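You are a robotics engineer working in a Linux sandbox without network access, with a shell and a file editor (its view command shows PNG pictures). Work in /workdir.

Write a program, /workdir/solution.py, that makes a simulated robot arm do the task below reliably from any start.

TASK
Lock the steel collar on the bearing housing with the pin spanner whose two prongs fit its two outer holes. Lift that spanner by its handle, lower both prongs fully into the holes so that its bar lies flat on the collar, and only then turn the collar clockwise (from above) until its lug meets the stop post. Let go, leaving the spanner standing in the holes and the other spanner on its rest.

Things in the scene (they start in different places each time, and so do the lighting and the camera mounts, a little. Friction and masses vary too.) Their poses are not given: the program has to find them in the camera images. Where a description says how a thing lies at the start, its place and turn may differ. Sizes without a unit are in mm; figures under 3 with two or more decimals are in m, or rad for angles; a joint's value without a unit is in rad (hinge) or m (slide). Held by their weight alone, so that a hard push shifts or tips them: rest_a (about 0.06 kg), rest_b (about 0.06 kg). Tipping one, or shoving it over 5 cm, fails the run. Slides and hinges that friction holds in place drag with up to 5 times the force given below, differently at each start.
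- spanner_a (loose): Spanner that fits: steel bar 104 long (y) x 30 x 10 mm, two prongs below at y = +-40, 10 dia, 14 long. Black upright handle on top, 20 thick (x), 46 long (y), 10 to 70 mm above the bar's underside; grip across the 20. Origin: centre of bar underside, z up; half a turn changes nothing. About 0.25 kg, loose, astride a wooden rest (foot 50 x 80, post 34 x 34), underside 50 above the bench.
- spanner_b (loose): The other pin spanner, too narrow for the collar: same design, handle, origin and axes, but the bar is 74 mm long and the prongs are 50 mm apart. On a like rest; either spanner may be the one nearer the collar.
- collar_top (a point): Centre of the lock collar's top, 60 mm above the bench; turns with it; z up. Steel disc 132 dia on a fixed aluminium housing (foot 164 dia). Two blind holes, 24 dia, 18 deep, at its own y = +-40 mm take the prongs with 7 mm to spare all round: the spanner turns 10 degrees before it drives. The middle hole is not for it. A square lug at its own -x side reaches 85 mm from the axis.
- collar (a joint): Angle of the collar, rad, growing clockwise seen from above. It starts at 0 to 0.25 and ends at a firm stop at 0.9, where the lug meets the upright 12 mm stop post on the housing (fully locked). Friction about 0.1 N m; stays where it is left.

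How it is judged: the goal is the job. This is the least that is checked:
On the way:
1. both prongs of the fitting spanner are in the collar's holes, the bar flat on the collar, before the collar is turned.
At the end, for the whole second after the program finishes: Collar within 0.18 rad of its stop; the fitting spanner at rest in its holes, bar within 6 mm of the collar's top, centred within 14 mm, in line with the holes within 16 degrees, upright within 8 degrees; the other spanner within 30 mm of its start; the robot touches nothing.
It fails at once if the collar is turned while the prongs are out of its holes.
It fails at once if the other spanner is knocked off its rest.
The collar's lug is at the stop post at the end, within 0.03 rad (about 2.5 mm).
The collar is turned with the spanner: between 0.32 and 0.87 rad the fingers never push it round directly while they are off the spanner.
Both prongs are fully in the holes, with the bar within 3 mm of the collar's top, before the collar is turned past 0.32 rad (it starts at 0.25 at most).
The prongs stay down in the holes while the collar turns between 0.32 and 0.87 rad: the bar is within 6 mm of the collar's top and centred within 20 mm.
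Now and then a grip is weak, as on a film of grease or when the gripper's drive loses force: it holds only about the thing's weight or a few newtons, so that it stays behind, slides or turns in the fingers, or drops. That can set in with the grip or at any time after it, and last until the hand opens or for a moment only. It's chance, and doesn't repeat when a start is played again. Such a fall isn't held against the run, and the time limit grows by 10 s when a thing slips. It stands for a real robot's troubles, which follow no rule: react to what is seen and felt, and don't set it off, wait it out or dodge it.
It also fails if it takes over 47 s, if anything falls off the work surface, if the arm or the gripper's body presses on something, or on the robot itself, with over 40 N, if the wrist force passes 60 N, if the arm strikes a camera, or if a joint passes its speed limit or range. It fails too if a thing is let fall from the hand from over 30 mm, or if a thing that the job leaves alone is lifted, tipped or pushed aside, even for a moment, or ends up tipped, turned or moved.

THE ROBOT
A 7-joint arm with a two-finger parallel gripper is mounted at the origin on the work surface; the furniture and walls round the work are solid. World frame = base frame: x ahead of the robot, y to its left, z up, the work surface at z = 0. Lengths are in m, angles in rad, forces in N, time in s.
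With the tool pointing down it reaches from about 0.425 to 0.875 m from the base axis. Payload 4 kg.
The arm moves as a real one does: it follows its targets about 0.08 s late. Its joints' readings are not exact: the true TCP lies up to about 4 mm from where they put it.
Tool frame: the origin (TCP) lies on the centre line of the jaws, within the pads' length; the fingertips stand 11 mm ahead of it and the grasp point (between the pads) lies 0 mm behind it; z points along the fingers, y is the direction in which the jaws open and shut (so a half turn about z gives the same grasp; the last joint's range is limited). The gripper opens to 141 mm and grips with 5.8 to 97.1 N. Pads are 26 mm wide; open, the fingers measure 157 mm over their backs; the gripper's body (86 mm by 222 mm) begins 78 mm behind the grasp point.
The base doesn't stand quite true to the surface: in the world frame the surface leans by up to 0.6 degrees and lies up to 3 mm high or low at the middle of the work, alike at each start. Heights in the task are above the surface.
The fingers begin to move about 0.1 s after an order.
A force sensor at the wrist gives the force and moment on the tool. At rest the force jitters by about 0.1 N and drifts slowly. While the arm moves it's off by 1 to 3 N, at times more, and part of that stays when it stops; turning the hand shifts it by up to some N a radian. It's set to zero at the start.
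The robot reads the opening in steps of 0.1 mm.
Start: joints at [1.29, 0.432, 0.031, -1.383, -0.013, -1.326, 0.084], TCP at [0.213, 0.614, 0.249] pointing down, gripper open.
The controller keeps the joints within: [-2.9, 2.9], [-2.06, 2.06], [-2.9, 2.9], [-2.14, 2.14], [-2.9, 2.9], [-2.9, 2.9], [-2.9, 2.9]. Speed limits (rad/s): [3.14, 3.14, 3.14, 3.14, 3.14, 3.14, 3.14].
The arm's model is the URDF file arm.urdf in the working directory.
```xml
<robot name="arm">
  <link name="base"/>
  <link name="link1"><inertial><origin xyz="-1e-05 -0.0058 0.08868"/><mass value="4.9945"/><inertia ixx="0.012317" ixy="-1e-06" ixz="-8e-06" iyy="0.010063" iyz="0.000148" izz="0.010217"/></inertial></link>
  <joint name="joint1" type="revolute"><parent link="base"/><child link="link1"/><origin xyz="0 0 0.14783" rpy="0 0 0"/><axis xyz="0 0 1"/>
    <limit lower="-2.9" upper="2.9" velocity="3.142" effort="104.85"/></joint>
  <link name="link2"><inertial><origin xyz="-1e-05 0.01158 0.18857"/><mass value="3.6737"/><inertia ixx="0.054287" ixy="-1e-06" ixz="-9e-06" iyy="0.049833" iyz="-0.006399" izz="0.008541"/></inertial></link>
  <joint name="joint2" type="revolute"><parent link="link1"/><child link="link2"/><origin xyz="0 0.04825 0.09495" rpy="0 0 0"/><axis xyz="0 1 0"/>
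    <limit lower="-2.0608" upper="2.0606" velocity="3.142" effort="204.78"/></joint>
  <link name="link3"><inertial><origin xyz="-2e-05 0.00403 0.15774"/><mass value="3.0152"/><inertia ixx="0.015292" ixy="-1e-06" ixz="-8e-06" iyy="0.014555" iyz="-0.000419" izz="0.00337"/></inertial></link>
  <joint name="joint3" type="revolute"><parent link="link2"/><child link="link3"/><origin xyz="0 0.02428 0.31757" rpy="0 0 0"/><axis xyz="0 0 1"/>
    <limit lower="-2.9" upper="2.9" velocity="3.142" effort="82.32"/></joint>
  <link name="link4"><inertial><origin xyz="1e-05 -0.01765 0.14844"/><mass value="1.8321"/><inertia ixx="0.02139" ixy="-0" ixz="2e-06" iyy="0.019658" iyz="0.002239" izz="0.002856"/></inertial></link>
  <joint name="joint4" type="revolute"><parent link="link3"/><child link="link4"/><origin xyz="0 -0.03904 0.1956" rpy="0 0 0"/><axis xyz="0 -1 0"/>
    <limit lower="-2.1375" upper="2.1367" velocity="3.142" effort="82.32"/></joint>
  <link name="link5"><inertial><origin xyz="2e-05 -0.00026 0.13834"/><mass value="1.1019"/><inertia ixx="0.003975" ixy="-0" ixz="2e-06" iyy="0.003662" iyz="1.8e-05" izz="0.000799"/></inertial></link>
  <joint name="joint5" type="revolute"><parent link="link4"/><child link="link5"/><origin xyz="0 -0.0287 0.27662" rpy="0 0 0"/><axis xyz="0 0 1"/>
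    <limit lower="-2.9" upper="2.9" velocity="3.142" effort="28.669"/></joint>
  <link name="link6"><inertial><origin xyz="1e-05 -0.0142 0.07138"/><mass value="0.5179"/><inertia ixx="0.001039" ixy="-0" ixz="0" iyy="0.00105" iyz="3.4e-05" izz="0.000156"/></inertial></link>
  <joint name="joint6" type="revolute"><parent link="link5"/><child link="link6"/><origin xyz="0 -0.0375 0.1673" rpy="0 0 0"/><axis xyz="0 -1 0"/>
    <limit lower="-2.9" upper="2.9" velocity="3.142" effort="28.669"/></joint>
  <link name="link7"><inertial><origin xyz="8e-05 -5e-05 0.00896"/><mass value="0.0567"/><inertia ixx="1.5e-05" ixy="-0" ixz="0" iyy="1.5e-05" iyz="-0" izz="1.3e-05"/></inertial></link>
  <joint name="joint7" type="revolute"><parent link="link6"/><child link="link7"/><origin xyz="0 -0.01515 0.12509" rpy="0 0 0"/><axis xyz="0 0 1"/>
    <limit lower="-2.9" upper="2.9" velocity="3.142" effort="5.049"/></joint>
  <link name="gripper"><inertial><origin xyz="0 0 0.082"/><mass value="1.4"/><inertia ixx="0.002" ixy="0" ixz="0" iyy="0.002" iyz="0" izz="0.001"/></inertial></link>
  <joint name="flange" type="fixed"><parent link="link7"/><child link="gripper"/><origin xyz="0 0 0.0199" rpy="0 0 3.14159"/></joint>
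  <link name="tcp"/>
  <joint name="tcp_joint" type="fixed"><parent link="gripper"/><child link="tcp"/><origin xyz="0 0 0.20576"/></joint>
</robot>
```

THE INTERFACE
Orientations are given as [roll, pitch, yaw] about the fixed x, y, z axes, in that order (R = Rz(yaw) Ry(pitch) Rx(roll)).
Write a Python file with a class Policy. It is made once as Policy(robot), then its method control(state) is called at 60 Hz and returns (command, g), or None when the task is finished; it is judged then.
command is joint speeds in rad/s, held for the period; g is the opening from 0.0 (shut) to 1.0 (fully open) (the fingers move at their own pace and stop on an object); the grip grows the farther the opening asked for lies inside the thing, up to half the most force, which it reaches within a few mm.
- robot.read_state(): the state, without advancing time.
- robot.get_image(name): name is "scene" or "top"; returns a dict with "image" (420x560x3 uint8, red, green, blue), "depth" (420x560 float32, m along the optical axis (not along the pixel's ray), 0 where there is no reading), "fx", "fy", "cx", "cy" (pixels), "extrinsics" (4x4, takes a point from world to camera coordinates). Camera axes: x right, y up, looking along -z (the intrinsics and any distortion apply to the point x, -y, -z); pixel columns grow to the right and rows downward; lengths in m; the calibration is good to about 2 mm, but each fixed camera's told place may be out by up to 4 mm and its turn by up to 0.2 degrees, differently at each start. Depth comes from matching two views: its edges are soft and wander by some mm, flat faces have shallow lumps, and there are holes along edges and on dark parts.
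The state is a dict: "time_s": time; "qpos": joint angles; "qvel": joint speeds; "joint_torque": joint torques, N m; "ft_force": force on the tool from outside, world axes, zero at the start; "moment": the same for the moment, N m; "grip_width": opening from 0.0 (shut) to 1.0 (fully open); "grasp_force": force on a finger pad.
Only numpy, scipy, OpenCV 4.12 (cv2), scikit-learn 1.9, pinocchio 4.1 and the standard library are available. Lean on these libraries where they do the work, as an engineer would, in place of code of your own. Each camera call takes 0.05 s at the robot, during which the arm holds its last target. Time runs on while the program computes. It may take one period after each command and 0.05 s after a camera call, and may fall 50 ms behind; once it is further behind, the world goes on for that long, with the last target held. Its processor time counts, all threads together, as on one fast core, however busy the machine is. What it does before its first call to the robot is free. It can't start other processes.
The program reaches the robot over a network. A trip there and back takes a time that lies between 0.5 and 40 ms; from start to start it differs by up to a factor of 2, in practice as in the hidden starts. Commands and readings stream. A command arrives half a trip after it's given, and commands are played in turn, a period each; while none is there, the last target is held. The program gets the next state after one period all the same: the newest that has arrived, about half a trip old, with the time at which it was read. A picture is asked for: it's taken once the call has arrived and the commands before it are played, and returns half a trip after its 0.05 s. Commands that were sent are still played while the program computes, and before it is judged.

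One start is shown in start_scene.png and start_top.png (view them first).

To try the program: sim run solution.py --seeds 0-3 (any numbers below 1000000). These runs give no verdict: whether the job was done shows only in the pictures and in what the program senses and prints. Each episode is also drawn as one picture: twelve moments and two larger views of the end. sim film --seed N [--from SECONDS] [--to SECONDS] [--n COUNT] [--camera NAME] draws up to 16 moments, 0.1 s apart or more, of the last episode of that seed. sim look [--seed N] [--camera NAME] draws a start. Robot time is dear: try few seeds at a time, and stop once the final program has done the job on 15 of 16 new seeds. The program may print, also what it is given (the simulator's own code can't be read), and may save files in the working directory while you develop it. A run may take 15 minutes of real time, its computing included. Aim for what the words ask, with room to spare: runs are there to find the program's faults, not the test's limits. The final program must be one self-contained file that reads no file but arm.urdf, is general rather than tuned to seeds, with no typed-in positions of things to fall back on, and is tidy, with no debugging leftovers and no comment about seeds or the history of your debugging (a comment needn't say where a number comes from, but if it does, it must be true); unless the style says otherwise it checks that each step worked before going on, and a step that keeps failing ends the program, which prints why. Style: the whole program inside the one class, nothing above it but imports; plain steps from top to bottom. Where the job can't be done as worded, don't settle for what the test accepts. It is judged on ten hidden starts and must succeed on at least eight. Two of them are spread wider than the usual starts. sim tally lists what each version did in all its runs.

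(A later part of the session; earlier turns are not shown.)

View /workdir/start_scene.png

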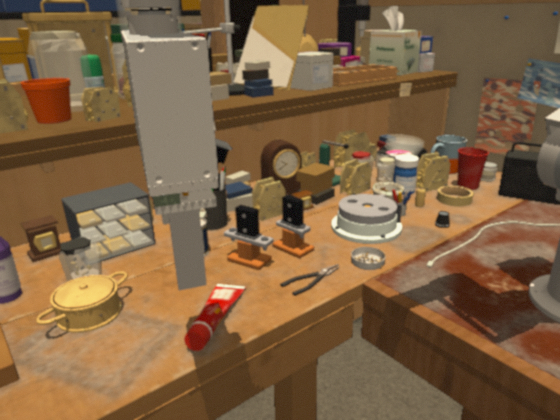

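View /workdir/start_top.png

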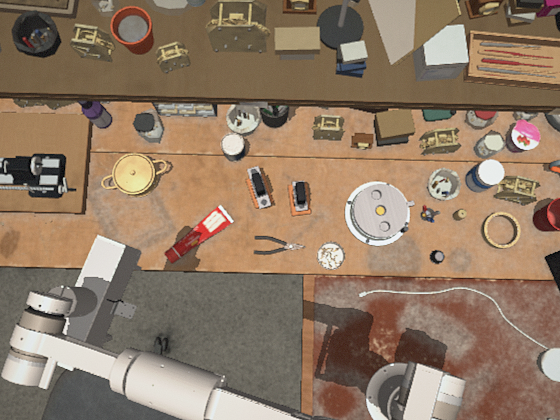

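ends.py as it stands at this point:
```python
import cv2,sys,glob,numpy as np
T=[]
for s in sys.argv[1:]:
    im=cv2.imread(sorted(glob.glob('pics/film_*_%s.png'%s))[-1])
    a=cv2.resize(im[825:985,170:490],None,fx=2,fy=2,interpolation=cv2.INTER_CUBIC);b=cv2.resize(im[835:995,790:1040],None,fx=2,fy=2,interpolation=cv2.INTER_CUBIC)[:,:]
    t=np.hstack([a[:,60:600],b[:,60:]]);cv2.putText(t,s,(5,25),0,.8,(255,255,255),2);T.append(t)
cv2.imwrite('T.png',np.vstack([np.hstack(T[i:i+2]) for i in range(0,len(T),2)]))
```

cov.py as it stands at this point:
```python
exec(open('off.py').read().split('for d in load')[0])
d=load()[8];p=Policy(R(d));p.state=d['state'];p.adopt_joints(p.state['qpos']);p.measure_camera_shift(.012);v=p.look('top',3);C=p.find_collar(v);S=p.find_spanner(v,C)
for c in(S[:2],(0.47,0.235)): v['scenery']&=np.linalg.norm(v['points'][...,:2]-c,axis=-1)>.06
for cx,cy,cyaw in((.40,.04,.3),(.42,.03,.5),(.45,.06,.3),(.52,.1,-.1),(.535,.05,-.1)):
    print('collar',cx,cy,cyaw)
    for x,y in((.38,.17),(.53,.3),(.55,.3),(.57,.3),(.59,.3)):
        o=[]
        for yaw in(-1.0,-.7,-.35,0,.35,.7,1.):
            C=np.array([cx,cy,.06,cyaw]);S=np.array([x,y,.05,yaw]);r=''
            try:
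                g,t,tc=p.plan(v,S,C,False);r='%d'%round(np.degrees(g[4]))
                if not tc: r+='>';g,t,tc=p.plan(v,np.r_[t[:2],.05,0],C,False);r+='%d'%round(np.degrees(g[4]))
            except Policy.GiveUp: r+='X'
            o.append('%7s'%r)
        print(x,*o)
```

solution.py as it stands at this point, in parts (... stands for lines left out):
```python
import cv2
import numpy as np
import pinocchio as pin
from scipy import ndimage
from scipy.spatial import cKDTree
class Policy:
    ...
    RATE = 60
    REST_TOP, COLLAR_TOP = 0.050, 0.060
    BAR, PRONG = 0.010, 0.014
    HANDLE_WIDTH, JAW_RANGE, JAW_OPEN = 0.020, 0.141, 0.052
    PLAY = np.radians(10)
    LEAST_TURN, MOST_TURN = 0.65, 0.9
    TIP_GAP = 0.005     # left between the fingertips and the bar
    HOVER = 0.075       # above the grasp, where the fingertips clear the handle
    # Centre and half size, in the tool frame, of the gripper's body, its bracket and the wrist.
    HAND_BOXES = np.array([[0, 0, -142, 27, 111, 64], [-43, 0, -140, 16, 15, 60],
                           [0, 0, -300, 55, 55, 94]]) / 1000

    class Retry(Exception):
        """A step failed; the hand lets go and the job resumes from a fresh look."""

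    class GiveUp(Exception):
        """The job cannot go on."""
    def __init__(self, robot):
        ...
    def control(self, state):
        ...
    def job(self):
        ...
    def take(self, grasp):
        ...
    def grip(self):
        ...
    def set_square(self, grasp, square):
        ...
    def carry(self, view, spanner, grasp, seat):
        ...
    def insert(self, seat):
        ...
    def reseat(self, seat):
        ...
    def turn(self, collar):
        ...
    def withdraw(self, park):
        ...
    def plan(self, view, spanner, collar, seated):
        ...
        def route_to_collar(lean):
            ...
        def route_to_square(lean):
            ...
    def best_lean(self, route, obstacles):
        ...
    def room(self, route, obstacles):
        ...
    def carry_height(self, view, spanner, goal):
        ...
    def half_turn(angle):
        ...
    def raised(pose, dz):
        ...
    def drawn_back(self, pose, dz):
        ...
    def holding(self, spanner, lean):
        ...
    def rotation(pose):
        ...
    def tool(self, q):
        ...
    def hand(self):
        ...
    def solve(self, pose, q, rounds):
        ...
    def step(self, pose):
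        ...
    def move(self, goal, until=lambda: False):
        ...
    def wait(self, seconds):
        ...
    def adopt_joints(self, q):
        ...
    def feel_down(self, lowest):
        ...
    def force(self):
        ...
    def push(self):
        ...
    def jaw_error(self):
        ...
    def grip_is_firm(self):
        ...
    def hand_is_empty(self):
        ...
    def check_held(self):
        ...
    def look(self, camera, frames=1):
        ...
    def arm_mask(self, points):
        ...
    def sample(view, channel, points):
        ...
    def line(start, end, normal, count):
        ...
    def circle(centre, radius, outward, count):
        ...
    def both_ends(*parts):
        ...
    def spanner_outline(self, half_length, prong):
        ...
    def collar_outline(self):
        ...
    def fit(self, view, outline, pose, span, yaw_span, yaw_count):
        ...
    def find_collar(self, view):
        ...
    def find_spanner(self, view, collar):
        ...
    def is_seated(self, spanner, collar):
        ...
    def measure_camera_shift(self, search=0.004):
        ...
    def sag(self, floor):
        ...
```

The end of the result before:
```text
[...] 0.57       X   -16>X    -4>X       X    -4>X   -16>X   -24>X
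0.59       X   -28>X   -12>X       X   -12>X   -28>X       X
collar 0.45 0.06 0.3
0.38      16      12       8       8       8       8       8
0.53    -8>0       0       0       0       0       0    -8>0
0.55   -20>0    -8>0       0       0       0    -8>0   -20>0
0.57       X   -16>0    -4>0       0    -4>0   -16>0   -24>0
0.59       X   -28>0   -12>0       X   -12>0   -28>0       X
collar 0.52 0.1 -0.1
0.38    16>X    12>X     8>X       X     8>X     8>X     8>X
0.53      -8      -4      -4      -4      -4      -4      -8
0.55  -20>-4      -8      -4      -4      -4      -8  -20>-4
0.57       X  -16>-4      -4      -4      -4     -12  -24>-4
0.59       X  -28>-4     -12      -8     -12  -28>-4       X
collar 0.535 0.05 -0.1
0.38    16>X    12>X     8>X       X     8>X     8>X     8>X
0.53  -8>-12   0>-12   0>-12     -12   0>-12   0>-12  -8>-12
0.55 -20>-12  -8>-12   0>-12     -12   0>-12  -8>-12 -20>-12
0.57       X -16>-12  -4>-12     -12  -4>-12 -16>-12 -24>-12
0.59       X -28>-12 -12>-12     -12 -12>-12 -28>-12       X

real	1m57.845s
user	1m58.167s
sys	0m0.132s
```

```bash
cd /workdir; python3 - <<'E'
s=open('solution.py').read()
s=s.replace("[0, 0, -300, 55, 55, 94]]","[0, 0, -256, 32, 32, 50], [0, 0, -351, 60, 60, 45]]")
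s=s.replace("# Centre and half size, in the tool frame, of the gripper's body, its bracket and the wrist.","# Centre and half size, in the tool frame: gripper body, its bracket, wrist, joint 6's housing.")
open('solution.py','w').write(s)
E
sed -i 's/,(.45,.06,.3),(.52,.1,-.1),(.535,.05,-.1))/)/' cov.py; python3 cov.py; sed -i "s/'take grip/'set_square take grip/" dbg.py; cat solution.py dbg.py > dev.py; sim run dev.py --seeds 113; sim run dev.py --seeds 5
```

```text
collar 0.4 0.04 0.3
0.38      16      12      12      12      12      12      12
0.53   -8>12    0>12    0>12      12      12    0>12   -8>12
0.55  -20>12   -8>12    0>12      12    0>12   -8>12  -20>12
0.57       X   -16>X    -4>X       X    -4>X   -16>X   -24>X
0.59       X   -28>X   -12>X       X   -12>X   -28>X       X
collar 0.42 0.03 0.5
0.38      16      12       8       8       8       8       8
0.53    -8>8     0>8       8       8       8     0>8    -8>8
0.55   -20>8    -8>8     0>8       8     0>8    -8>8   -20>8
0.57       X   -16>8    -4>8       8    -4>8   -16>8   -24>8
0.59       X   -28>X   -12>X       X   -12>X   -28>X       X
seed 113: ran (36.37 s, 1.77 s of it while the program computed)
  peaks (forces smoothed over 0.04 s; joint_speed as a share of its limit): {'wrist_N': 8.37, 'joint_speed': 0.57}
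  printed:
      0.0 shift [6.75 2.5 ]
      0.0 find_collar [0.4996 0.0543 0.06   0.4715]
      0.0 find_spanner [0.5705 0.3328 0.05   2.4405]
      0.0 carry_height 0.1557
      0.0 plan [ 0.5705  0.3328  0.0792 -0.7011 -0.2793] [ 0.5645  0.3328  0.0792  0.     -0.2793] False
      4.6 shift [6.6667 1.1667]
      9.5 felt True z 0.0789 excess 0.0189 [-2.7686 -1.4213  7.9209]
    The spanner was put back on its rest, to be gripped from a better angle.
      13.1 find_spanner [ 0.5671  0.3329  0.05   -3.1401]
      13.1 carry_height 0.1562
      13.1 plan [0.5671 0.3329 0.076  0.0015 0.    ] [0.4996 0.0543 0.086  0.4715 0.    ] True
      16.2 shift [6.5  0.25]
      19.6 carry_height 0.1562
      20.8 sag 0
      22.8 shift [5.5    0.0833]
      22.8 sag 0.0013
      26.3 felt True z 0.0864 excess 0.0005 [-0.4208  0.2512  6.6325]
      34.7 find_spanner [0.5004 0.0545 0.06   2.5756]
    Locked: the collar turned about 0.86 rad to its stop.
    file d_0.4715_2502
seed 113 drawn, picture: /workdir/pics/film_50_113.png
1 run
seed 5: ran (33.74 s, 1.01 s of it while the program computed)
  peaks (forces smoothed over 0.04 s; joint_speed as a share of its limit): {'wrist_N': 16.13, 'joint_speed': 0.56}
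  printed:
      0.0 shift [2.5  0.25]
      0.0 find_collar [0.4188 0.0358 0.06   0.2482]
      0.0 find_spanner [0.5466 0.3171 0.05   2.4074]
      0.0 carry_height 0.1032
      0.0 plan [ 0.5466  0.3171  0.0785 -0.7342 -0.2094] [ 0.5406  0.3171  0.0785  0.     -0.2094] False
      4.0 shift [ 1.6667 -0.5833]
      8.8 felt True z 0.0783 excess 0.0183 [-1.0809 -0.5805  5.4582]
    The spanner was put back on its rest, to be gripped from a better angle.
      12.4 find_spanner [0.541  0.3182 0.05   3.1455]
      12.4 carry_height 0.103
      12.4 plan [0.541  0.3182 0.0769 0.0039 0.0698] [0.4188 0.0358 0.0869 0.2482 0.0698] True
      15.4 shift [ 1.  -1.5]
      17.8 carry_height 0.103
      18.7 sag 0.0025
      20.8 shift [ 0.6667 -0.6667]
      20.8 sag 0.0008
      23.9 felt True z 0.0868 excess -0.0001 [ 0.2169  0.0842 10.4044]
      32.1 find_spanner [0.4183 0.0361 0.06   2.3797]
    Locked: the collar turned about 0.84 rad to its stop.
    file d_0.2482_2522
seed 5 drawn, picture: /workdir/pics/film_51_5.png
1 run
```

View /workdir/pics/film_50_113.png

```bash
cd /workdir; sed -n 55,100p solution.py; sed -n '/def set_square/,/def insert/p;/def withdraw/,/- motion/p' solution.py; awk 'length>105{print FILENAME": "FNR": "length}' solution.py; sed -n '/^def tamper(s,c):$/,$p' t_stay.py > stay.inc; cat dev.py stay.inc > t_stay.py; sim run t_stay.py --seeds 13 | grep -v shift
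```

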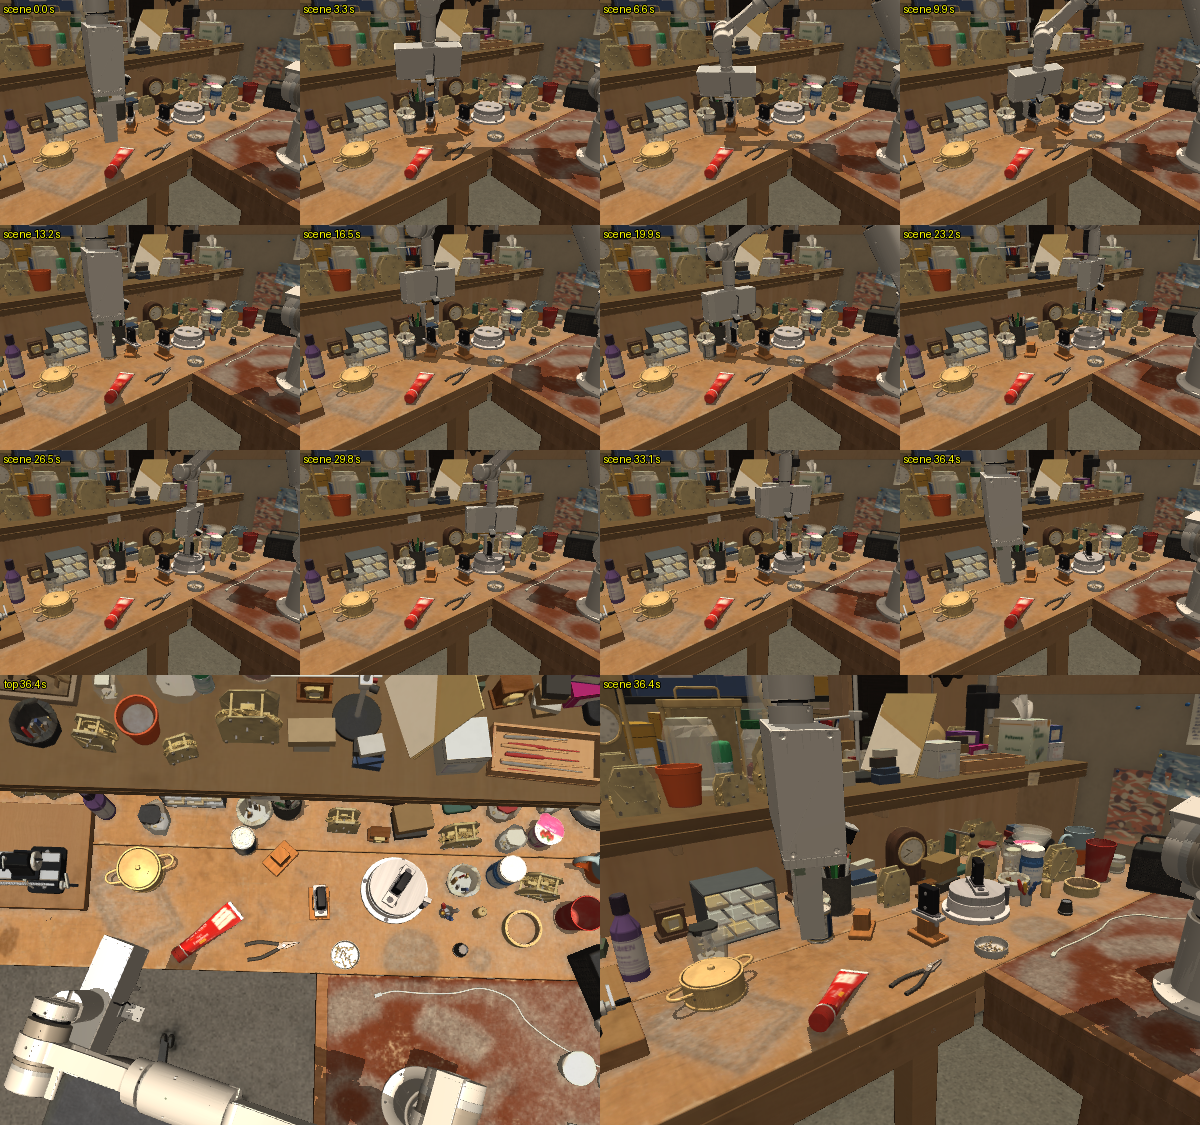

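```text
            return None

    # ---------------------------------------------------------------- the job

    def job(self):
        self.adopt_joints(self.state["qpos"])
        self.measure_camera_shift(0.012)
        park = self.pose.copy()
        view = self.look("top", 3)
        collar = self.find_collar(view)
        spanner = self.find_spanner(view, collar)

        seated = False
        for _ in range(5):
            stop_felt = False
            grasp, goal, to_collar = self.plan(view, spanner, collar, seated)
            try:
                yield from self.take(grasp)
                if not to_collar:
                    yield from self.set_square(grasp, goal)
                else:
                    if not seated:
                        yield from self.carry(view, spanner, grasp, goal)
                        yield from self.insert(goal)
                        seated = True
                    yield from self.turn(collar)
                    stop_felt = True
            except self.Retry as reason:
                print("Trying again:", reason)
            yield from self.withdraw(park)

            view = self.look("top", 3)
            spanner = self.find_spanner(view, collar)
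            if seated and not self.is_seated(spanner, collar):
                raise self.GiveUp("the spanner was put in the holes but is not seen standing in them")
            seated = self.is_seated(spanner, collar)
            turned = self.half_turn(collar[3] - spanner[3] - self.PLAY)
            if stop_felt and turned > self.LEAST_TURN - 0.15:
                print(f"Locked: the collar turned about {turned:.2f} rad to its stop.")
                return
        raise self.GiveUp("the collar is not locked after five tries")

    def take(self, grasp):
        """Come down on the handle from above and grip it."""
        above = self.drawn_back(grasp, self.HOVER)
        self.opening = self.JAW_OPEN
    def set_square(self, grasp, square):
        """Turn the spanner just above its rest and put it down there again."""
        yield from self.move(self.raised(grasp, 0.008))
        if self.grip_is_firm():
            yield from self.move(self.raised(square, 0.008))
        yield from self.feel_down(grasp[2] - 0.003)
        print("The spanner was put back on its rest, to be gripped from a better angle.")

    def carry(self, view, spanner, grasp, seat):
        """Lift the spanner, check that it came along, and bring it over the collar."""
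        self.grasp_height = self.hand().translation[2] - spanner[2]
        height = self.carry_height(view, spanner, seat) + self.grasp_height
        weak = yield from self.move(self.drawn_back(grasp, height - grasp[2]),
                                    until=lambda: not self.grip_is_firm())
        yield from self.wait(0.1)
        self.check_held()
        sag = self.sag(spanner[2])
        if weak or 0.015 < sag < np.inf:
            yield from self.move(self.raised(grasp, min(sag + 0.010, self.pose[2] - grasp[2], 0.04)),
                                 until=lambda: self.push() > 5)
            yield from self.feel_down(grasp[2] - 0.002)
            raise self.Retry("the grip was weak, so the spanner was put back")
        yield from self.move(self.raised(seat, height - seat[2]), until=self.hand_is_empty)
        yield from self.wait(0.3)
        self.check_held()
        self.measure_camera_shift()

    def insert(self, seat):
    def withdraw(self, park):
        """Let go, rise clear and leave the top camera's view free."""
        self.opening = self.JAW_OPEN
        yield from self.wait(0.5)
        yield from self.move(self.drawn_back(self.pose, max(0.165 - self.pose[2], 0)))
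        yield from self.move(park)
        yield from self.wait(0.1)

    # --------------------------------------------------------------- planning

    def plan(self, view, spanner, collar, seated):
        """Hand poses for the grasp and for its goal, and whether that goal is the collar.

        A spanner that lies askew near the shelf may need more lean than the arm can
        keep up at the collar. Its goal is then to lie square on its own rest.
        """
        tall = view["points"][view["scenery"] & (view["height"] > 0.1)]
        obstacles = tall[cKDTree(np.linspace(spanner[:2], collar[:2], 5)).query(tall[:, :2])[0] < 0.2]
        facing = collar[3] if seated else 0
        spanner = np.r_[spanner[:3], facing + self.half_turn(spanner[3] - facing)]
        square = np.r_[spanner[:3] - [0.006, 0, 0], 0]
        locked = np.r_[collar[:3], collar[3] - self.MOST_TURN - self.PLAY]
        height = self.carry_height(view, spanner, collar)

        def route_to_collar(lean):
            grasp, seat, end = (self.holding(pose, lean) for pose in (spanner, collar, locked))
            carry = [self.drawn_back(grasp, height - spanner[2]), self.raised(seat, height - collar[2]), seat]
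            return [self.drawn_back(grasp, self.HOVER), grasp, *([] if seated else carry),
                    end, self.drawn_back(end, self.HOVER)]

        def route_to_square(lean):
            grasp, end = self.holding(spanner, lean), self.holding(square, lean)
            return [self.drawn_back(grasp, self.HOVER), grasp, end, self.drawn_back(end, self.HOVER)]

        lean, room = self.best_lean(route_to_collar, obstacles)
        if room < 0.010 and not seated and abs(spanner[3]) > 0.1:
            square_lean, square_room = self.best_lean(route_to_square, obstacles)
            if square_room > room:
                return self.holding(spanner, square_lean), self.holding(square, square_lean), False
        if lean is None:
            raise self.GiveUp("no way to hold the spanner is both in reach and clear of the scenery")
        return self.holding(spanner, lean), self.holding(collar, lean), True

    def best_lean(self, route, obstacles):
        """The least lean that leaves ample room, or else the roomiest; None if all are too tight."""
        best, best_room = None, 0.003
        for lean in np.radians(sorted(range(-32, 33, 4), key=abs)):
            room = self.room(route(lean), obstacles)
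            if room > best_room:
                best, best_room = lean, room
            if room > 0.015:
                break
        return best, best_room

    def room(self, route, obstacles):
        """Least gap from hand to obstacles on a route, bar stray points; 0 if out of reach."""
        q, least = self.q, np.inf
        poses = np.vstack([np.linspace(a, b, 6)[1:] for a, b in zip([self.pose, *route], route)])
        for pose in poses:
            q, error = self.solve(pose, q, 5)
            if error > 1e-3 or np.any(abs(q) > self.model.upperPositionLimit - 0.02):
                return 0.0
        for pose in poses:
            local = (obstacles - pose[:3]) @ self.rotation(pose)
            for box in self.HAND_BOXES:
                gaps = np.linalg.norm(np.maximum(abs(local - box[:3]) - box[3:], 0), axis=1)
                least = min(least, np.partition(np.r_[gaps, np.ones(5)], 4)[4])
        return least

    def carry_height(self, view, spanner, goal):
        """Height of the bar's underside at which the prongs clear everything on the way."""
        points, height = view["points"][view["scenery"]], view["height"][view["scenery"]]
        way = np.linspace(spanner[:2], goal[:2], 20)
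        below = ((cKDTree(way).query(points[:, :2], distance_upper_bound=0.08)[0] < 0.08)
                 & (np.linalg.norm(points[:, :2] - spanner[:2], axis=1) > 0.045) & (height < 0.16))
        return max(np.sort(height[below])[-10], self.COLLAR_TOP) + self.PRONG + 0.025

    @staticmethod
    def half_turn(angle):
        return (angle + np.pi / 2) % np.pi - np.pi / 2

    @staticmethod
    def raised(pose, dz):
        return pose + [0, 0, dz, 0, 0]

    def drawn_back(self, pose, dz):
        """Raised; a hand that leans towards the base also backs off that way, away from the shelf."""
        back = np.clip(dz * np.tan(pose[4]), -0.025, 0.025) * np.array([np.cos(pose[3]), np.sin(pose[3])])
        return self.raised(pose, dz) + np.r_[back * (back @ pose[:2] < 0), 0, 0, 0]

    def holding(self, spanner, lean):
        """The hand pose that holds a spanner low on its handle."""
        tips = 0.011 * np.cos(lean) + 0.013 * abs(np.sin(lean))
        return np.r_[spanner[:2], spanner[2] + self.BAR + self.TIP_GAP + tips, spanner[3], lean]

    # ----------------------------------------------------------------- motion
solution.py: 258: 110
solution.py: 319: 106
seed 13: ran (33.91 s, 0.53 s of it while the program computed)
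  peaks (forces smoothed over 0.04 s; joint_speed as a share of its limit): {'wrist_N': 13.08, 'joint_speed': 0.5}
  printed:
      0.0 find_collar [0.4369 0.0777 0.06   0.1103]
      0.0 find_spanner [0.5034 0.2617 0.05   2.3942]
      0.0 carry_height 0.1037
      0.0 plan [ 0.5034  0.2617  0.076  -0.7474  0.    ] [0.4369 0.0777 0.086  0.1103 0.    ] True
      6.0 carry_height 0.1037
      6.4 sag 0.0111
      7.4 felt True z 0.0932 excess 0.0071 [-2.651  -0.8629 12.5012]
    Trying again: the grip was weak, so the spanner was put back
      11.2 find_spanner [0.5045 0.2629 0.05   2.3892]
      11.2 carry_height 0.1031
      11.2 plan [ 0.5045  0.2629  0.076  -0.7524  0.    ] [0.4369 0.0777 0.086  0.1103 0.    ] True
      16.9 carry_height 0.1031
      17.9 sag 0
      19.7 sag 0
      22.8 felt True z 0.0861 excess 0.0000 [-0.3948  0.7036 11.7064]
    The grip went weak while turning; gripping afresh.
      25.7 felt True z 0.0859 excess -0.0001 [-1.3686  0.3806 10.5786]
      32.2 find_spanner [0.4375 0.077  0.06   2.3767]
    Locked: the collar turned about 0.70 rad to its stop.
    file d_0.1103_2568
seed 13 drawn, picture: /workdir/pics/film_52_13.png
1 run
```

```bash
cd /workdir; python3 - <<'E'
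s=open('solution.py').read()
def rep(a,b):
    global s
    assert s.count(a)==1,a
    s=s.replace(a,b)
rep('''            carry = [self.drawn_back(grasp, height - spanner[2]), self.raised(seat, height - collar[2]), seat]
''','''            carry = [self.drawn_back(grasp, height - spanner[2]),
                     self.raised(seat, height - collar[2]), seat]
''')
rep('''        back = np.clip(dz * np.tan(pose[4]), -0.025, 0.025) * np.array([np.cos(pose[3]), np.sin(pose[3])])
''','''        along = np.array([np.cos(pose[3]), np.sin(pose[3])])
        back = np.clip(dz * np.tan(pose[4]), -0.025, 0.025) * along
''')
open('solution.py','w').write(s)
E
sim run solution.py --seeds 200-207 | grep -v -e drawn -e printed; python3 ends.py $(seq 200 207)
```

View /workdir/T.png

```text
seed 200: ran (23.12 s, 0.65 s of it while the program computed)
  peaks (forces smoothed over 0.04 s; joint_speed as a share of its limit): {'wrist_N': 10.56, 'joint_speed': 0.46}
    Locked: the collar turned about 0.84 rad to its stop.
seed 201: ran (22.68 s, 0.44 s of it while the program computed)
  peaks (forces smoothed over 0.04 s; joint_speed as a share of its limit): {'wrist_N': 6.25, 'joint_speed': 0.48}
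    Locked: the collar turned about 0.90 rad to its stop.
seed 202: ran (21.92 s, 0.38 s of it while the program computed)
  peaks (forces smoothed over 0.04 s; joint_speed as a share of its limit): {'wrist_N': 7.64, 'joint_speed': 0.34}
    Locked: the collar turned about 0.71 rad to its stop.
seed 203: ran (21.39 s, 0.29 s of it while the program computed)
  peaks (forces smoothed over 0.04 s; joint_speed as a share of its limit): {'wrist_N': 16.49, 'joint_speed': 0.37}
    Locked: the collar turned about 0.85 rad to its stop.
seed 204: ran (21.03 s, 0.2 s of it while the program computed)
  peaks (forces smoothed over 0.04 s; joint_speed as a share of its limit): {'wrist_N': 15.24, 'joint_speed': 0.35}
    Locked: the collar turned about 0.74 rad to its stop.
seed 205: ran (21.17 s, 0.2 s of it while the program computed)
  peaks (forces smoothed over 0.04 s; joint_speed as a share of its limit): {'wrist_N': 15.22, 'joint_speed': 0.45}
    Locked: the collar turned about 0.79 rad to its stop.
seed 206: ran (20.48 s, 0.3 s of it while the program computed)
  peaks (forces smoothed over 0.04 s; joint_speed as a share of its limit): {'wrist_N': 6.03, 'joint_speed': 0.29}
    Locked: the collar turned about 0.72 rad to its stop.
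seed 207: ran (21.62 s, 0.42 s of it while the program computed)
  peaks (forces smoothed over 0.04 s; joint_speed as a share of its limit): {'wrist_N': 7.51, 'joint_speed': 0.64}
    Locked: the collar turned about 0.88 rad to its stop.
8 run
```

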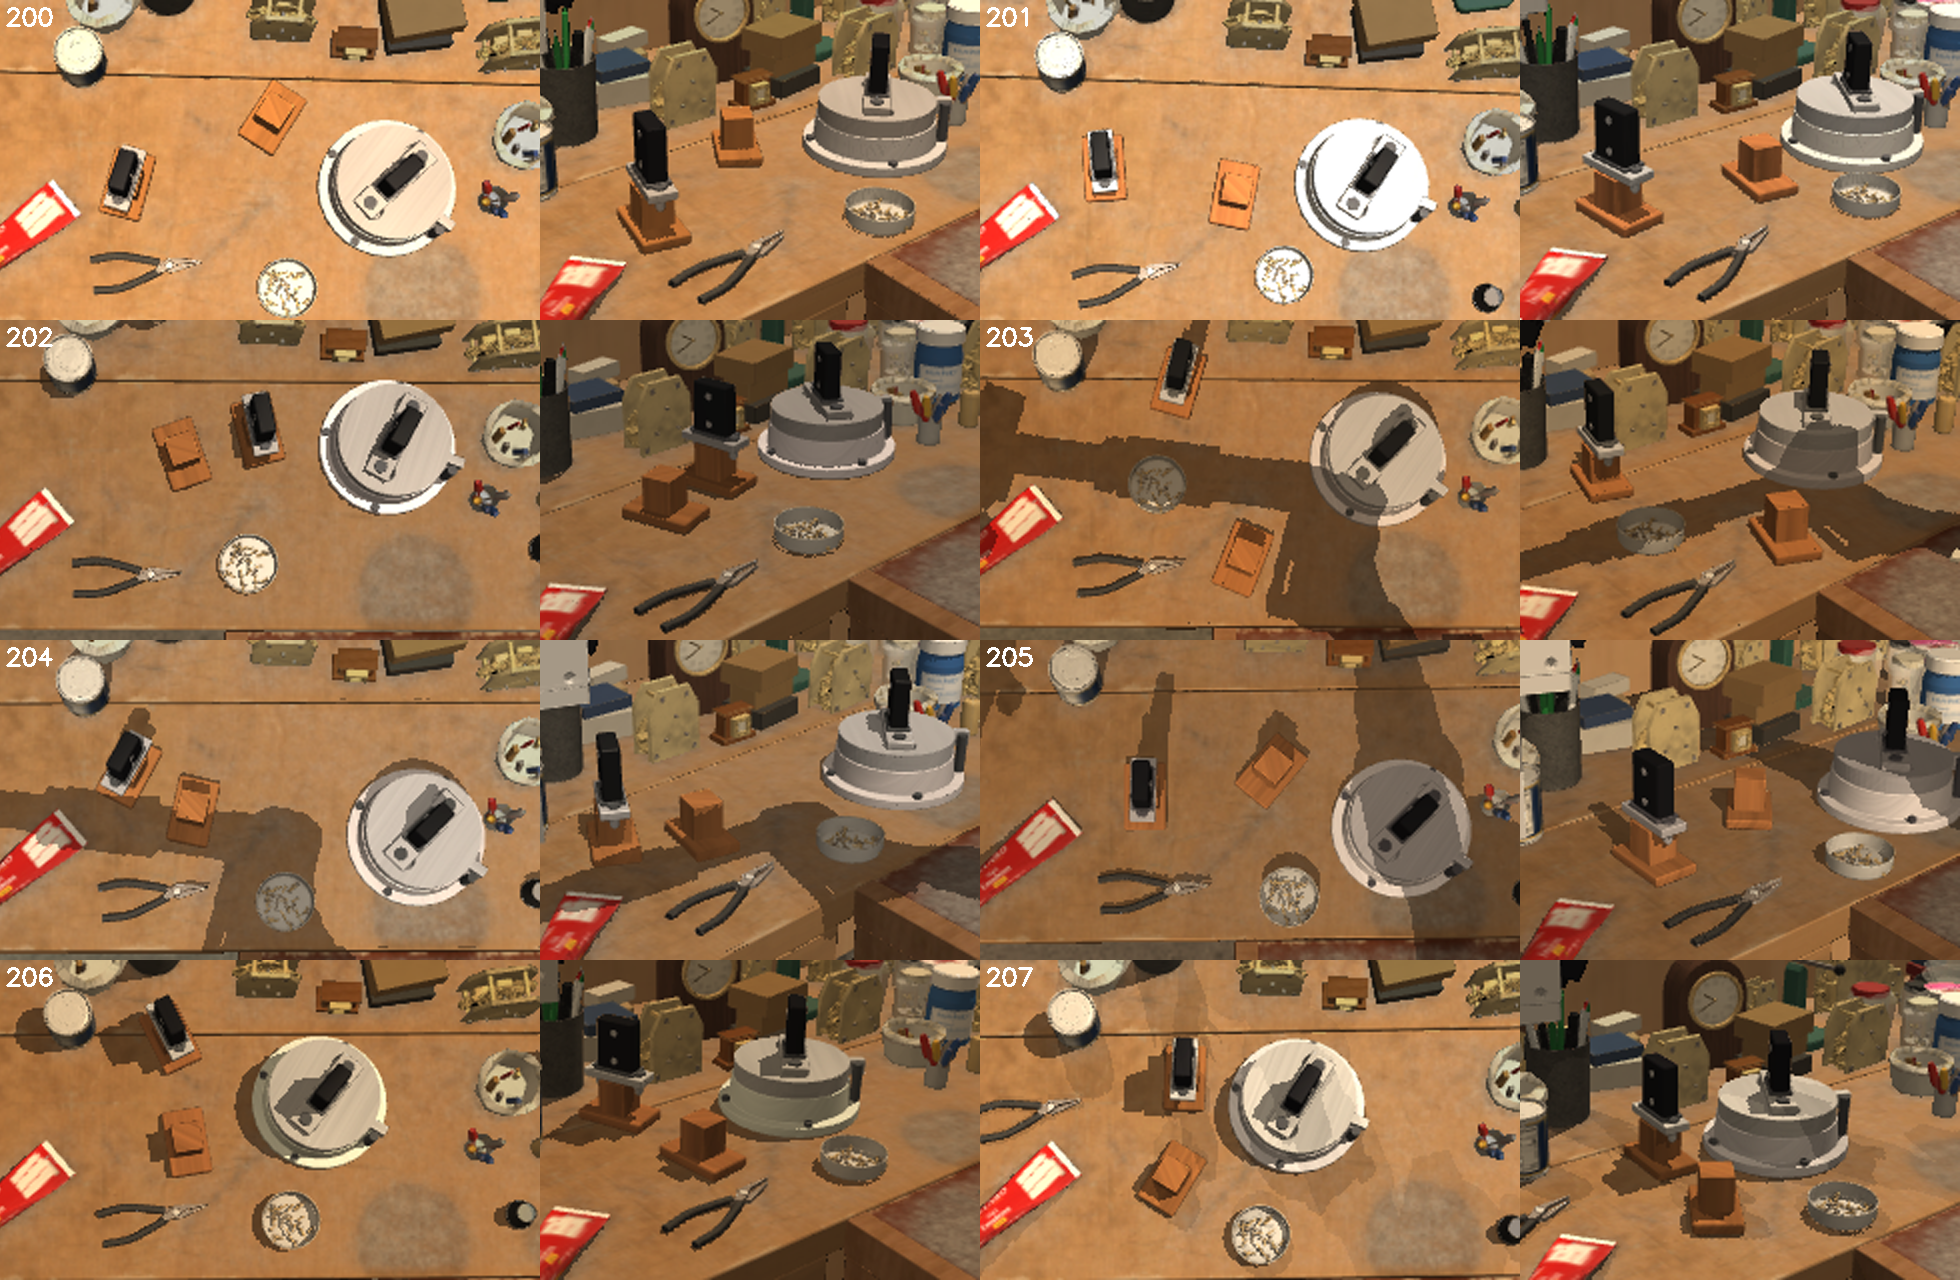

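```bash
cd /workdir; sim run solution.py --seeds 208-215 | grep -v -e drawn -e printed; python3 ends.py $(seq 208 215); sim tally
```

View /workdir/T.png

```text
seed 208: ran (21.13 s, 0.31 s of it while the program computed)
  peaks (forces smoothed over 0.04 s; joint_speed as a share of its limit): {'wrist_N': 14.16, 'joint_speed': 0.33}
    Locked: the collar turned about 0.64 rad to its stop.
seed 209: ran (22.09 s, 0.38 s of it while the program computed)
  peaks (forces smoothed over 0.04 s; joint_speed as a share of its limit): {'wrist_N': 10.18, 'joint_speed': 0.31}
    Locked: the collar turned about 0.76 rad to its stop.
seed 210: ran (22.08 s, 0.53 s of it while the program computed)
  peaks (forces smoothed over 0.04 s; joint_speed as a share of its limit): {'wrist_N': 9.72, 'joint_speed': 0.39}
    Locked: the collar turned about 0.79 rad to its stop.
seed 211: ran (21.3 s, 0.23 s of it while the program computed)
  peaks (forces smoothed over 0.04 s; joint_speed as a share of its limit): {'wrist_N': 8.15, 'joint_speed': 0.43}
    Locked: the collar turned about 0.85 rad to its stop.
seed 212: ran (21.97 s, 0.32 s of it while the program computed)
  peaks (forces smoothed over 0.04 s; joint_speed as a share of its limit): {'wrist_N': 14.89, 'joint_speed': 0.36}
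    Locked: the collar turned about 0.80 rad to its stop.
seed 213: ran (20.68 s, 0.46 s of it while the program computed)
  peaks (forces smoothed over 0.04 s; joint_speed as a share of its limit): {'wrist_N': 17.08, 'joint_speed': 0.43}
    Locked: the collar turned about 0.67 rad to its stop.
seed 214: ran (20.51 s, 0.38 s of it while the program computed)
  peaks (forces smoothed over 0.04 s; joint_speed as a share of its limit): {'wrist_N': 9.85, 'joint_speed': 0.45}
    Locked: the collar turned about 0.70 rad to its stop.
seed 215: ran (21.81 s, 0.26 s of it while the program computed)
  peaks (forces smoothed over 0.04 s; joint_speed as a share of its limit): {'wrist_N': 16.89, 'joint_speed': 0.37}
    Locked: the collar turned about 0.87 rad to its stop.
8 run
versions 1-3: 15 runs
version 4, dev.py: 8 runs, on seeds 8-15; peak wrist force 15 N, highest fall 0 mm, largest shift of a thing to be left alone 0 mm
version 5, t_drop.py: 1 runs, on seeds 6; peak wrist force 7 N, highest fall 54 mm, largest shift of a thing to be left alone 0 mm
version 6, t_miss.py: 1 runs, on seeds 9; peak wrist force 11 N, highest fall 0 mm, largest shift of a thing to be left alone 0 mm
version 7, t_drop.py: 4 runs, on seeds 10-13; peak wrist force 5 N, highest fall 38 mm, largest shift of a thing to be left alone 42 mm
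version 8, t_drop.py: 1 runs, on seeds 11; peak wrist force 12 N, highest fall 21 mm, largest shift of a thing to be left alone 0 mm
version 9, t_miss.py: 1 runs, on seeds 9; peak wrist force 12 N, highest fall 0 mm, largest shift of a thing to be left alone 0 mm
version 10, t_stay.py: 1 runs, on seeds 7; peak wrist force 14 N, highest fall 0 mm, largest shift of a thing to be left alone 0 mm
version 11, t_over.py: 1 runs, on seeds 10; peak wrist force 4 N, highest fall 75 mm, largest shift of a thing to be left alone 0 mm
version 12, solution.py: 16 runs, on seeds 100-115; peak wrist force 16 N, highest fall 0 mm, largest shift of a thing to be left alone 0 mm
version 13, dev.py: 2 runs, on seeds 5,113; peak wrist force 16 N, highest fall 0 mm, largest shift of a thing to be left alone 0 mm
version 14, t_stay.py: 1 runs, on seeds 13; peak wrist force 13 N, highest fall 0 mm, largest shift of a thing to be left alone 0 mm
version 15, solution.py as it stands: 16 runs, on seeds 200-215; peak wrist force 17 N, highest fall 0 mm, largest shift of a thing to be left alone 0 mm
```

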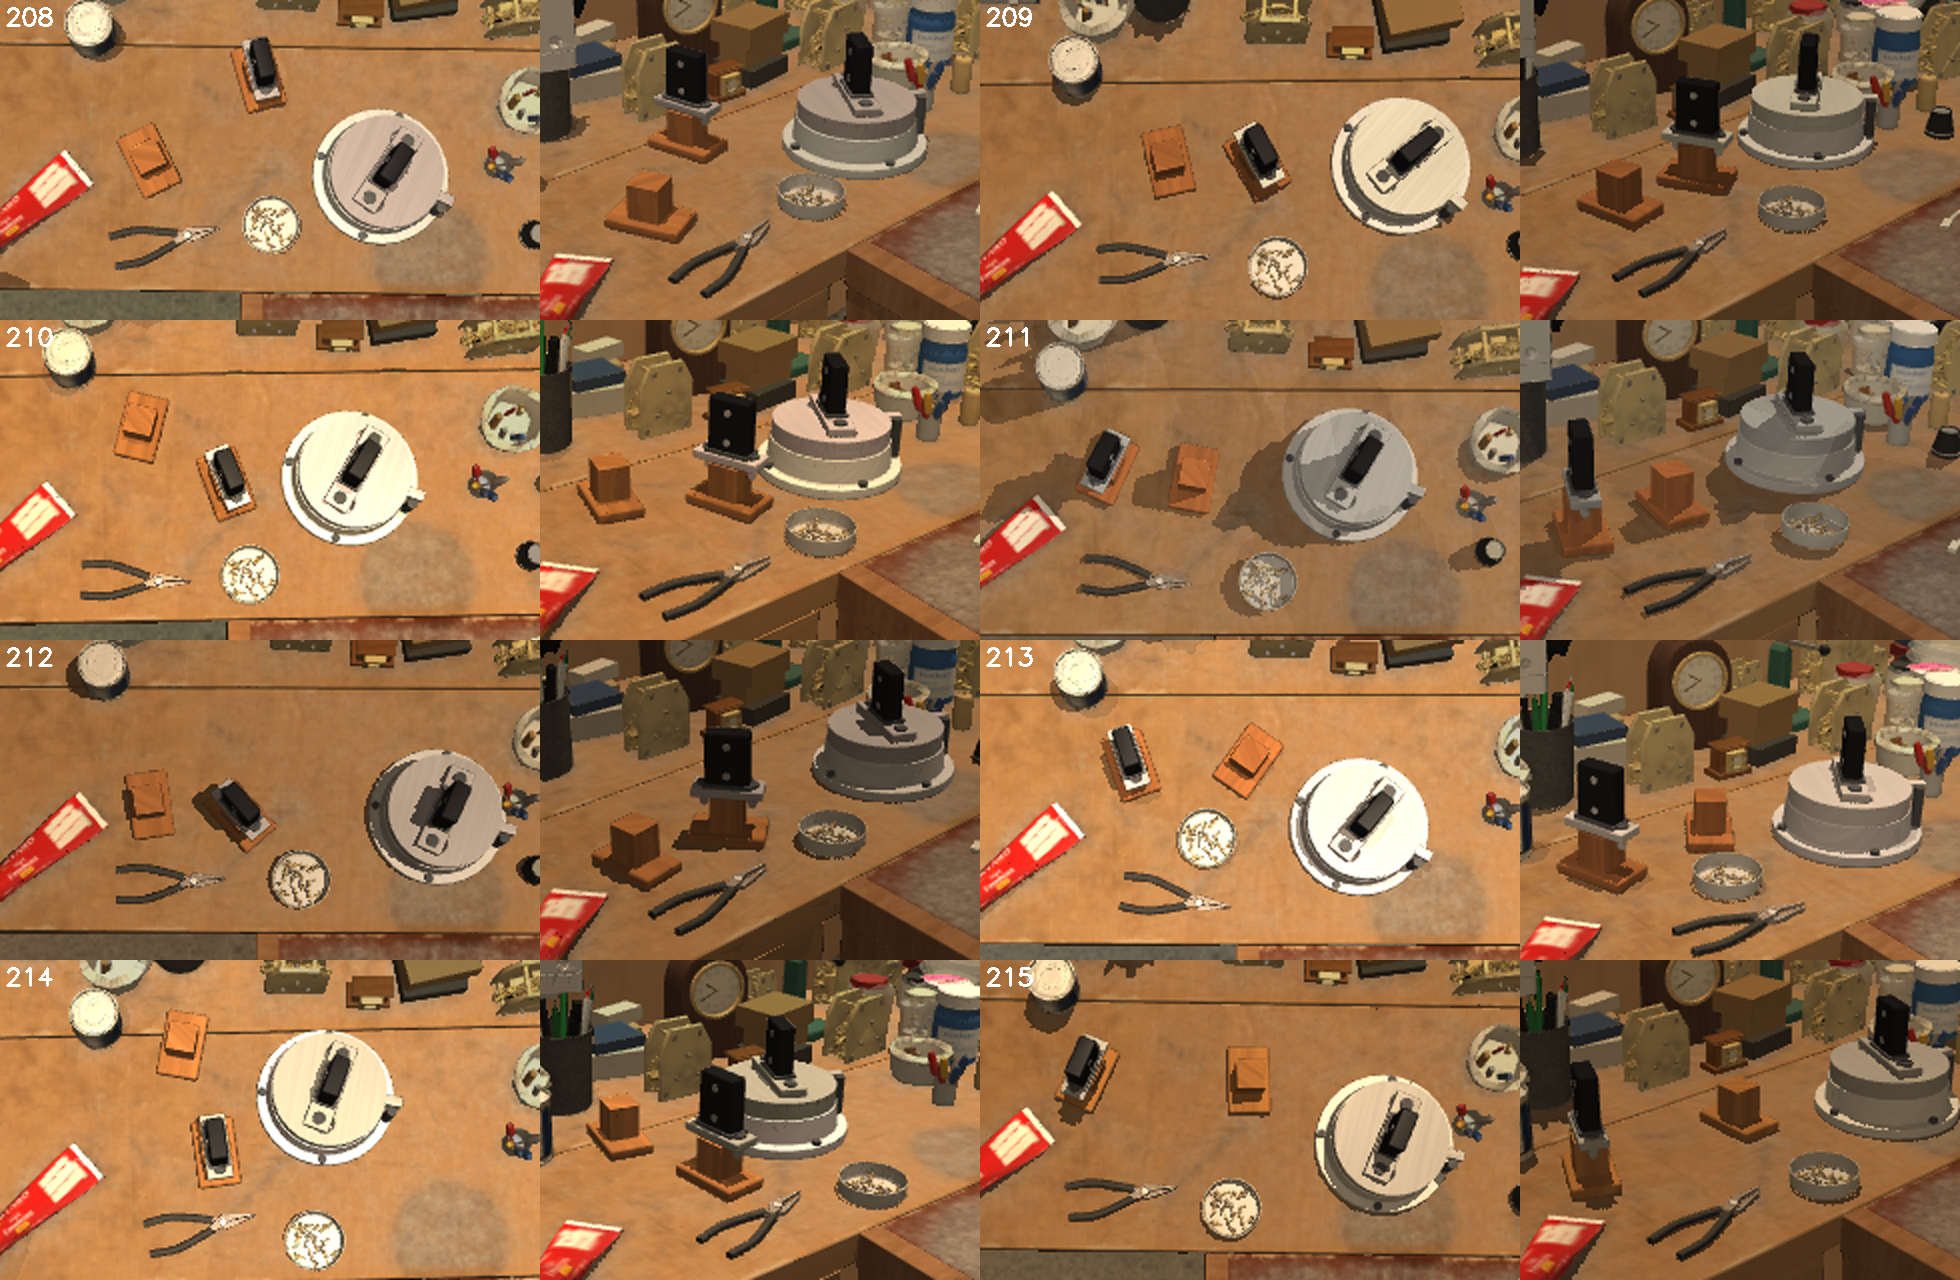

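```bash
cd /workdir; rm -rf data __pycache__ *.inc S.png T.png cap.py cov.py dbg.py dev.py ends.py lib.py off*.py p1.py plot.py t_*.py v.py v2.py v3.py v_prev.py; ls; sim tally | tail -1
```

```text
arm.urdf
pics
solution.py
start_scene.png
start_top.png
version 15, solution.py as it stands: 16 runs, on seeds 200-215; peak wrist force 17 N, highest fall 0 mm, largest shift of a thing to be left alone 0 mm
```

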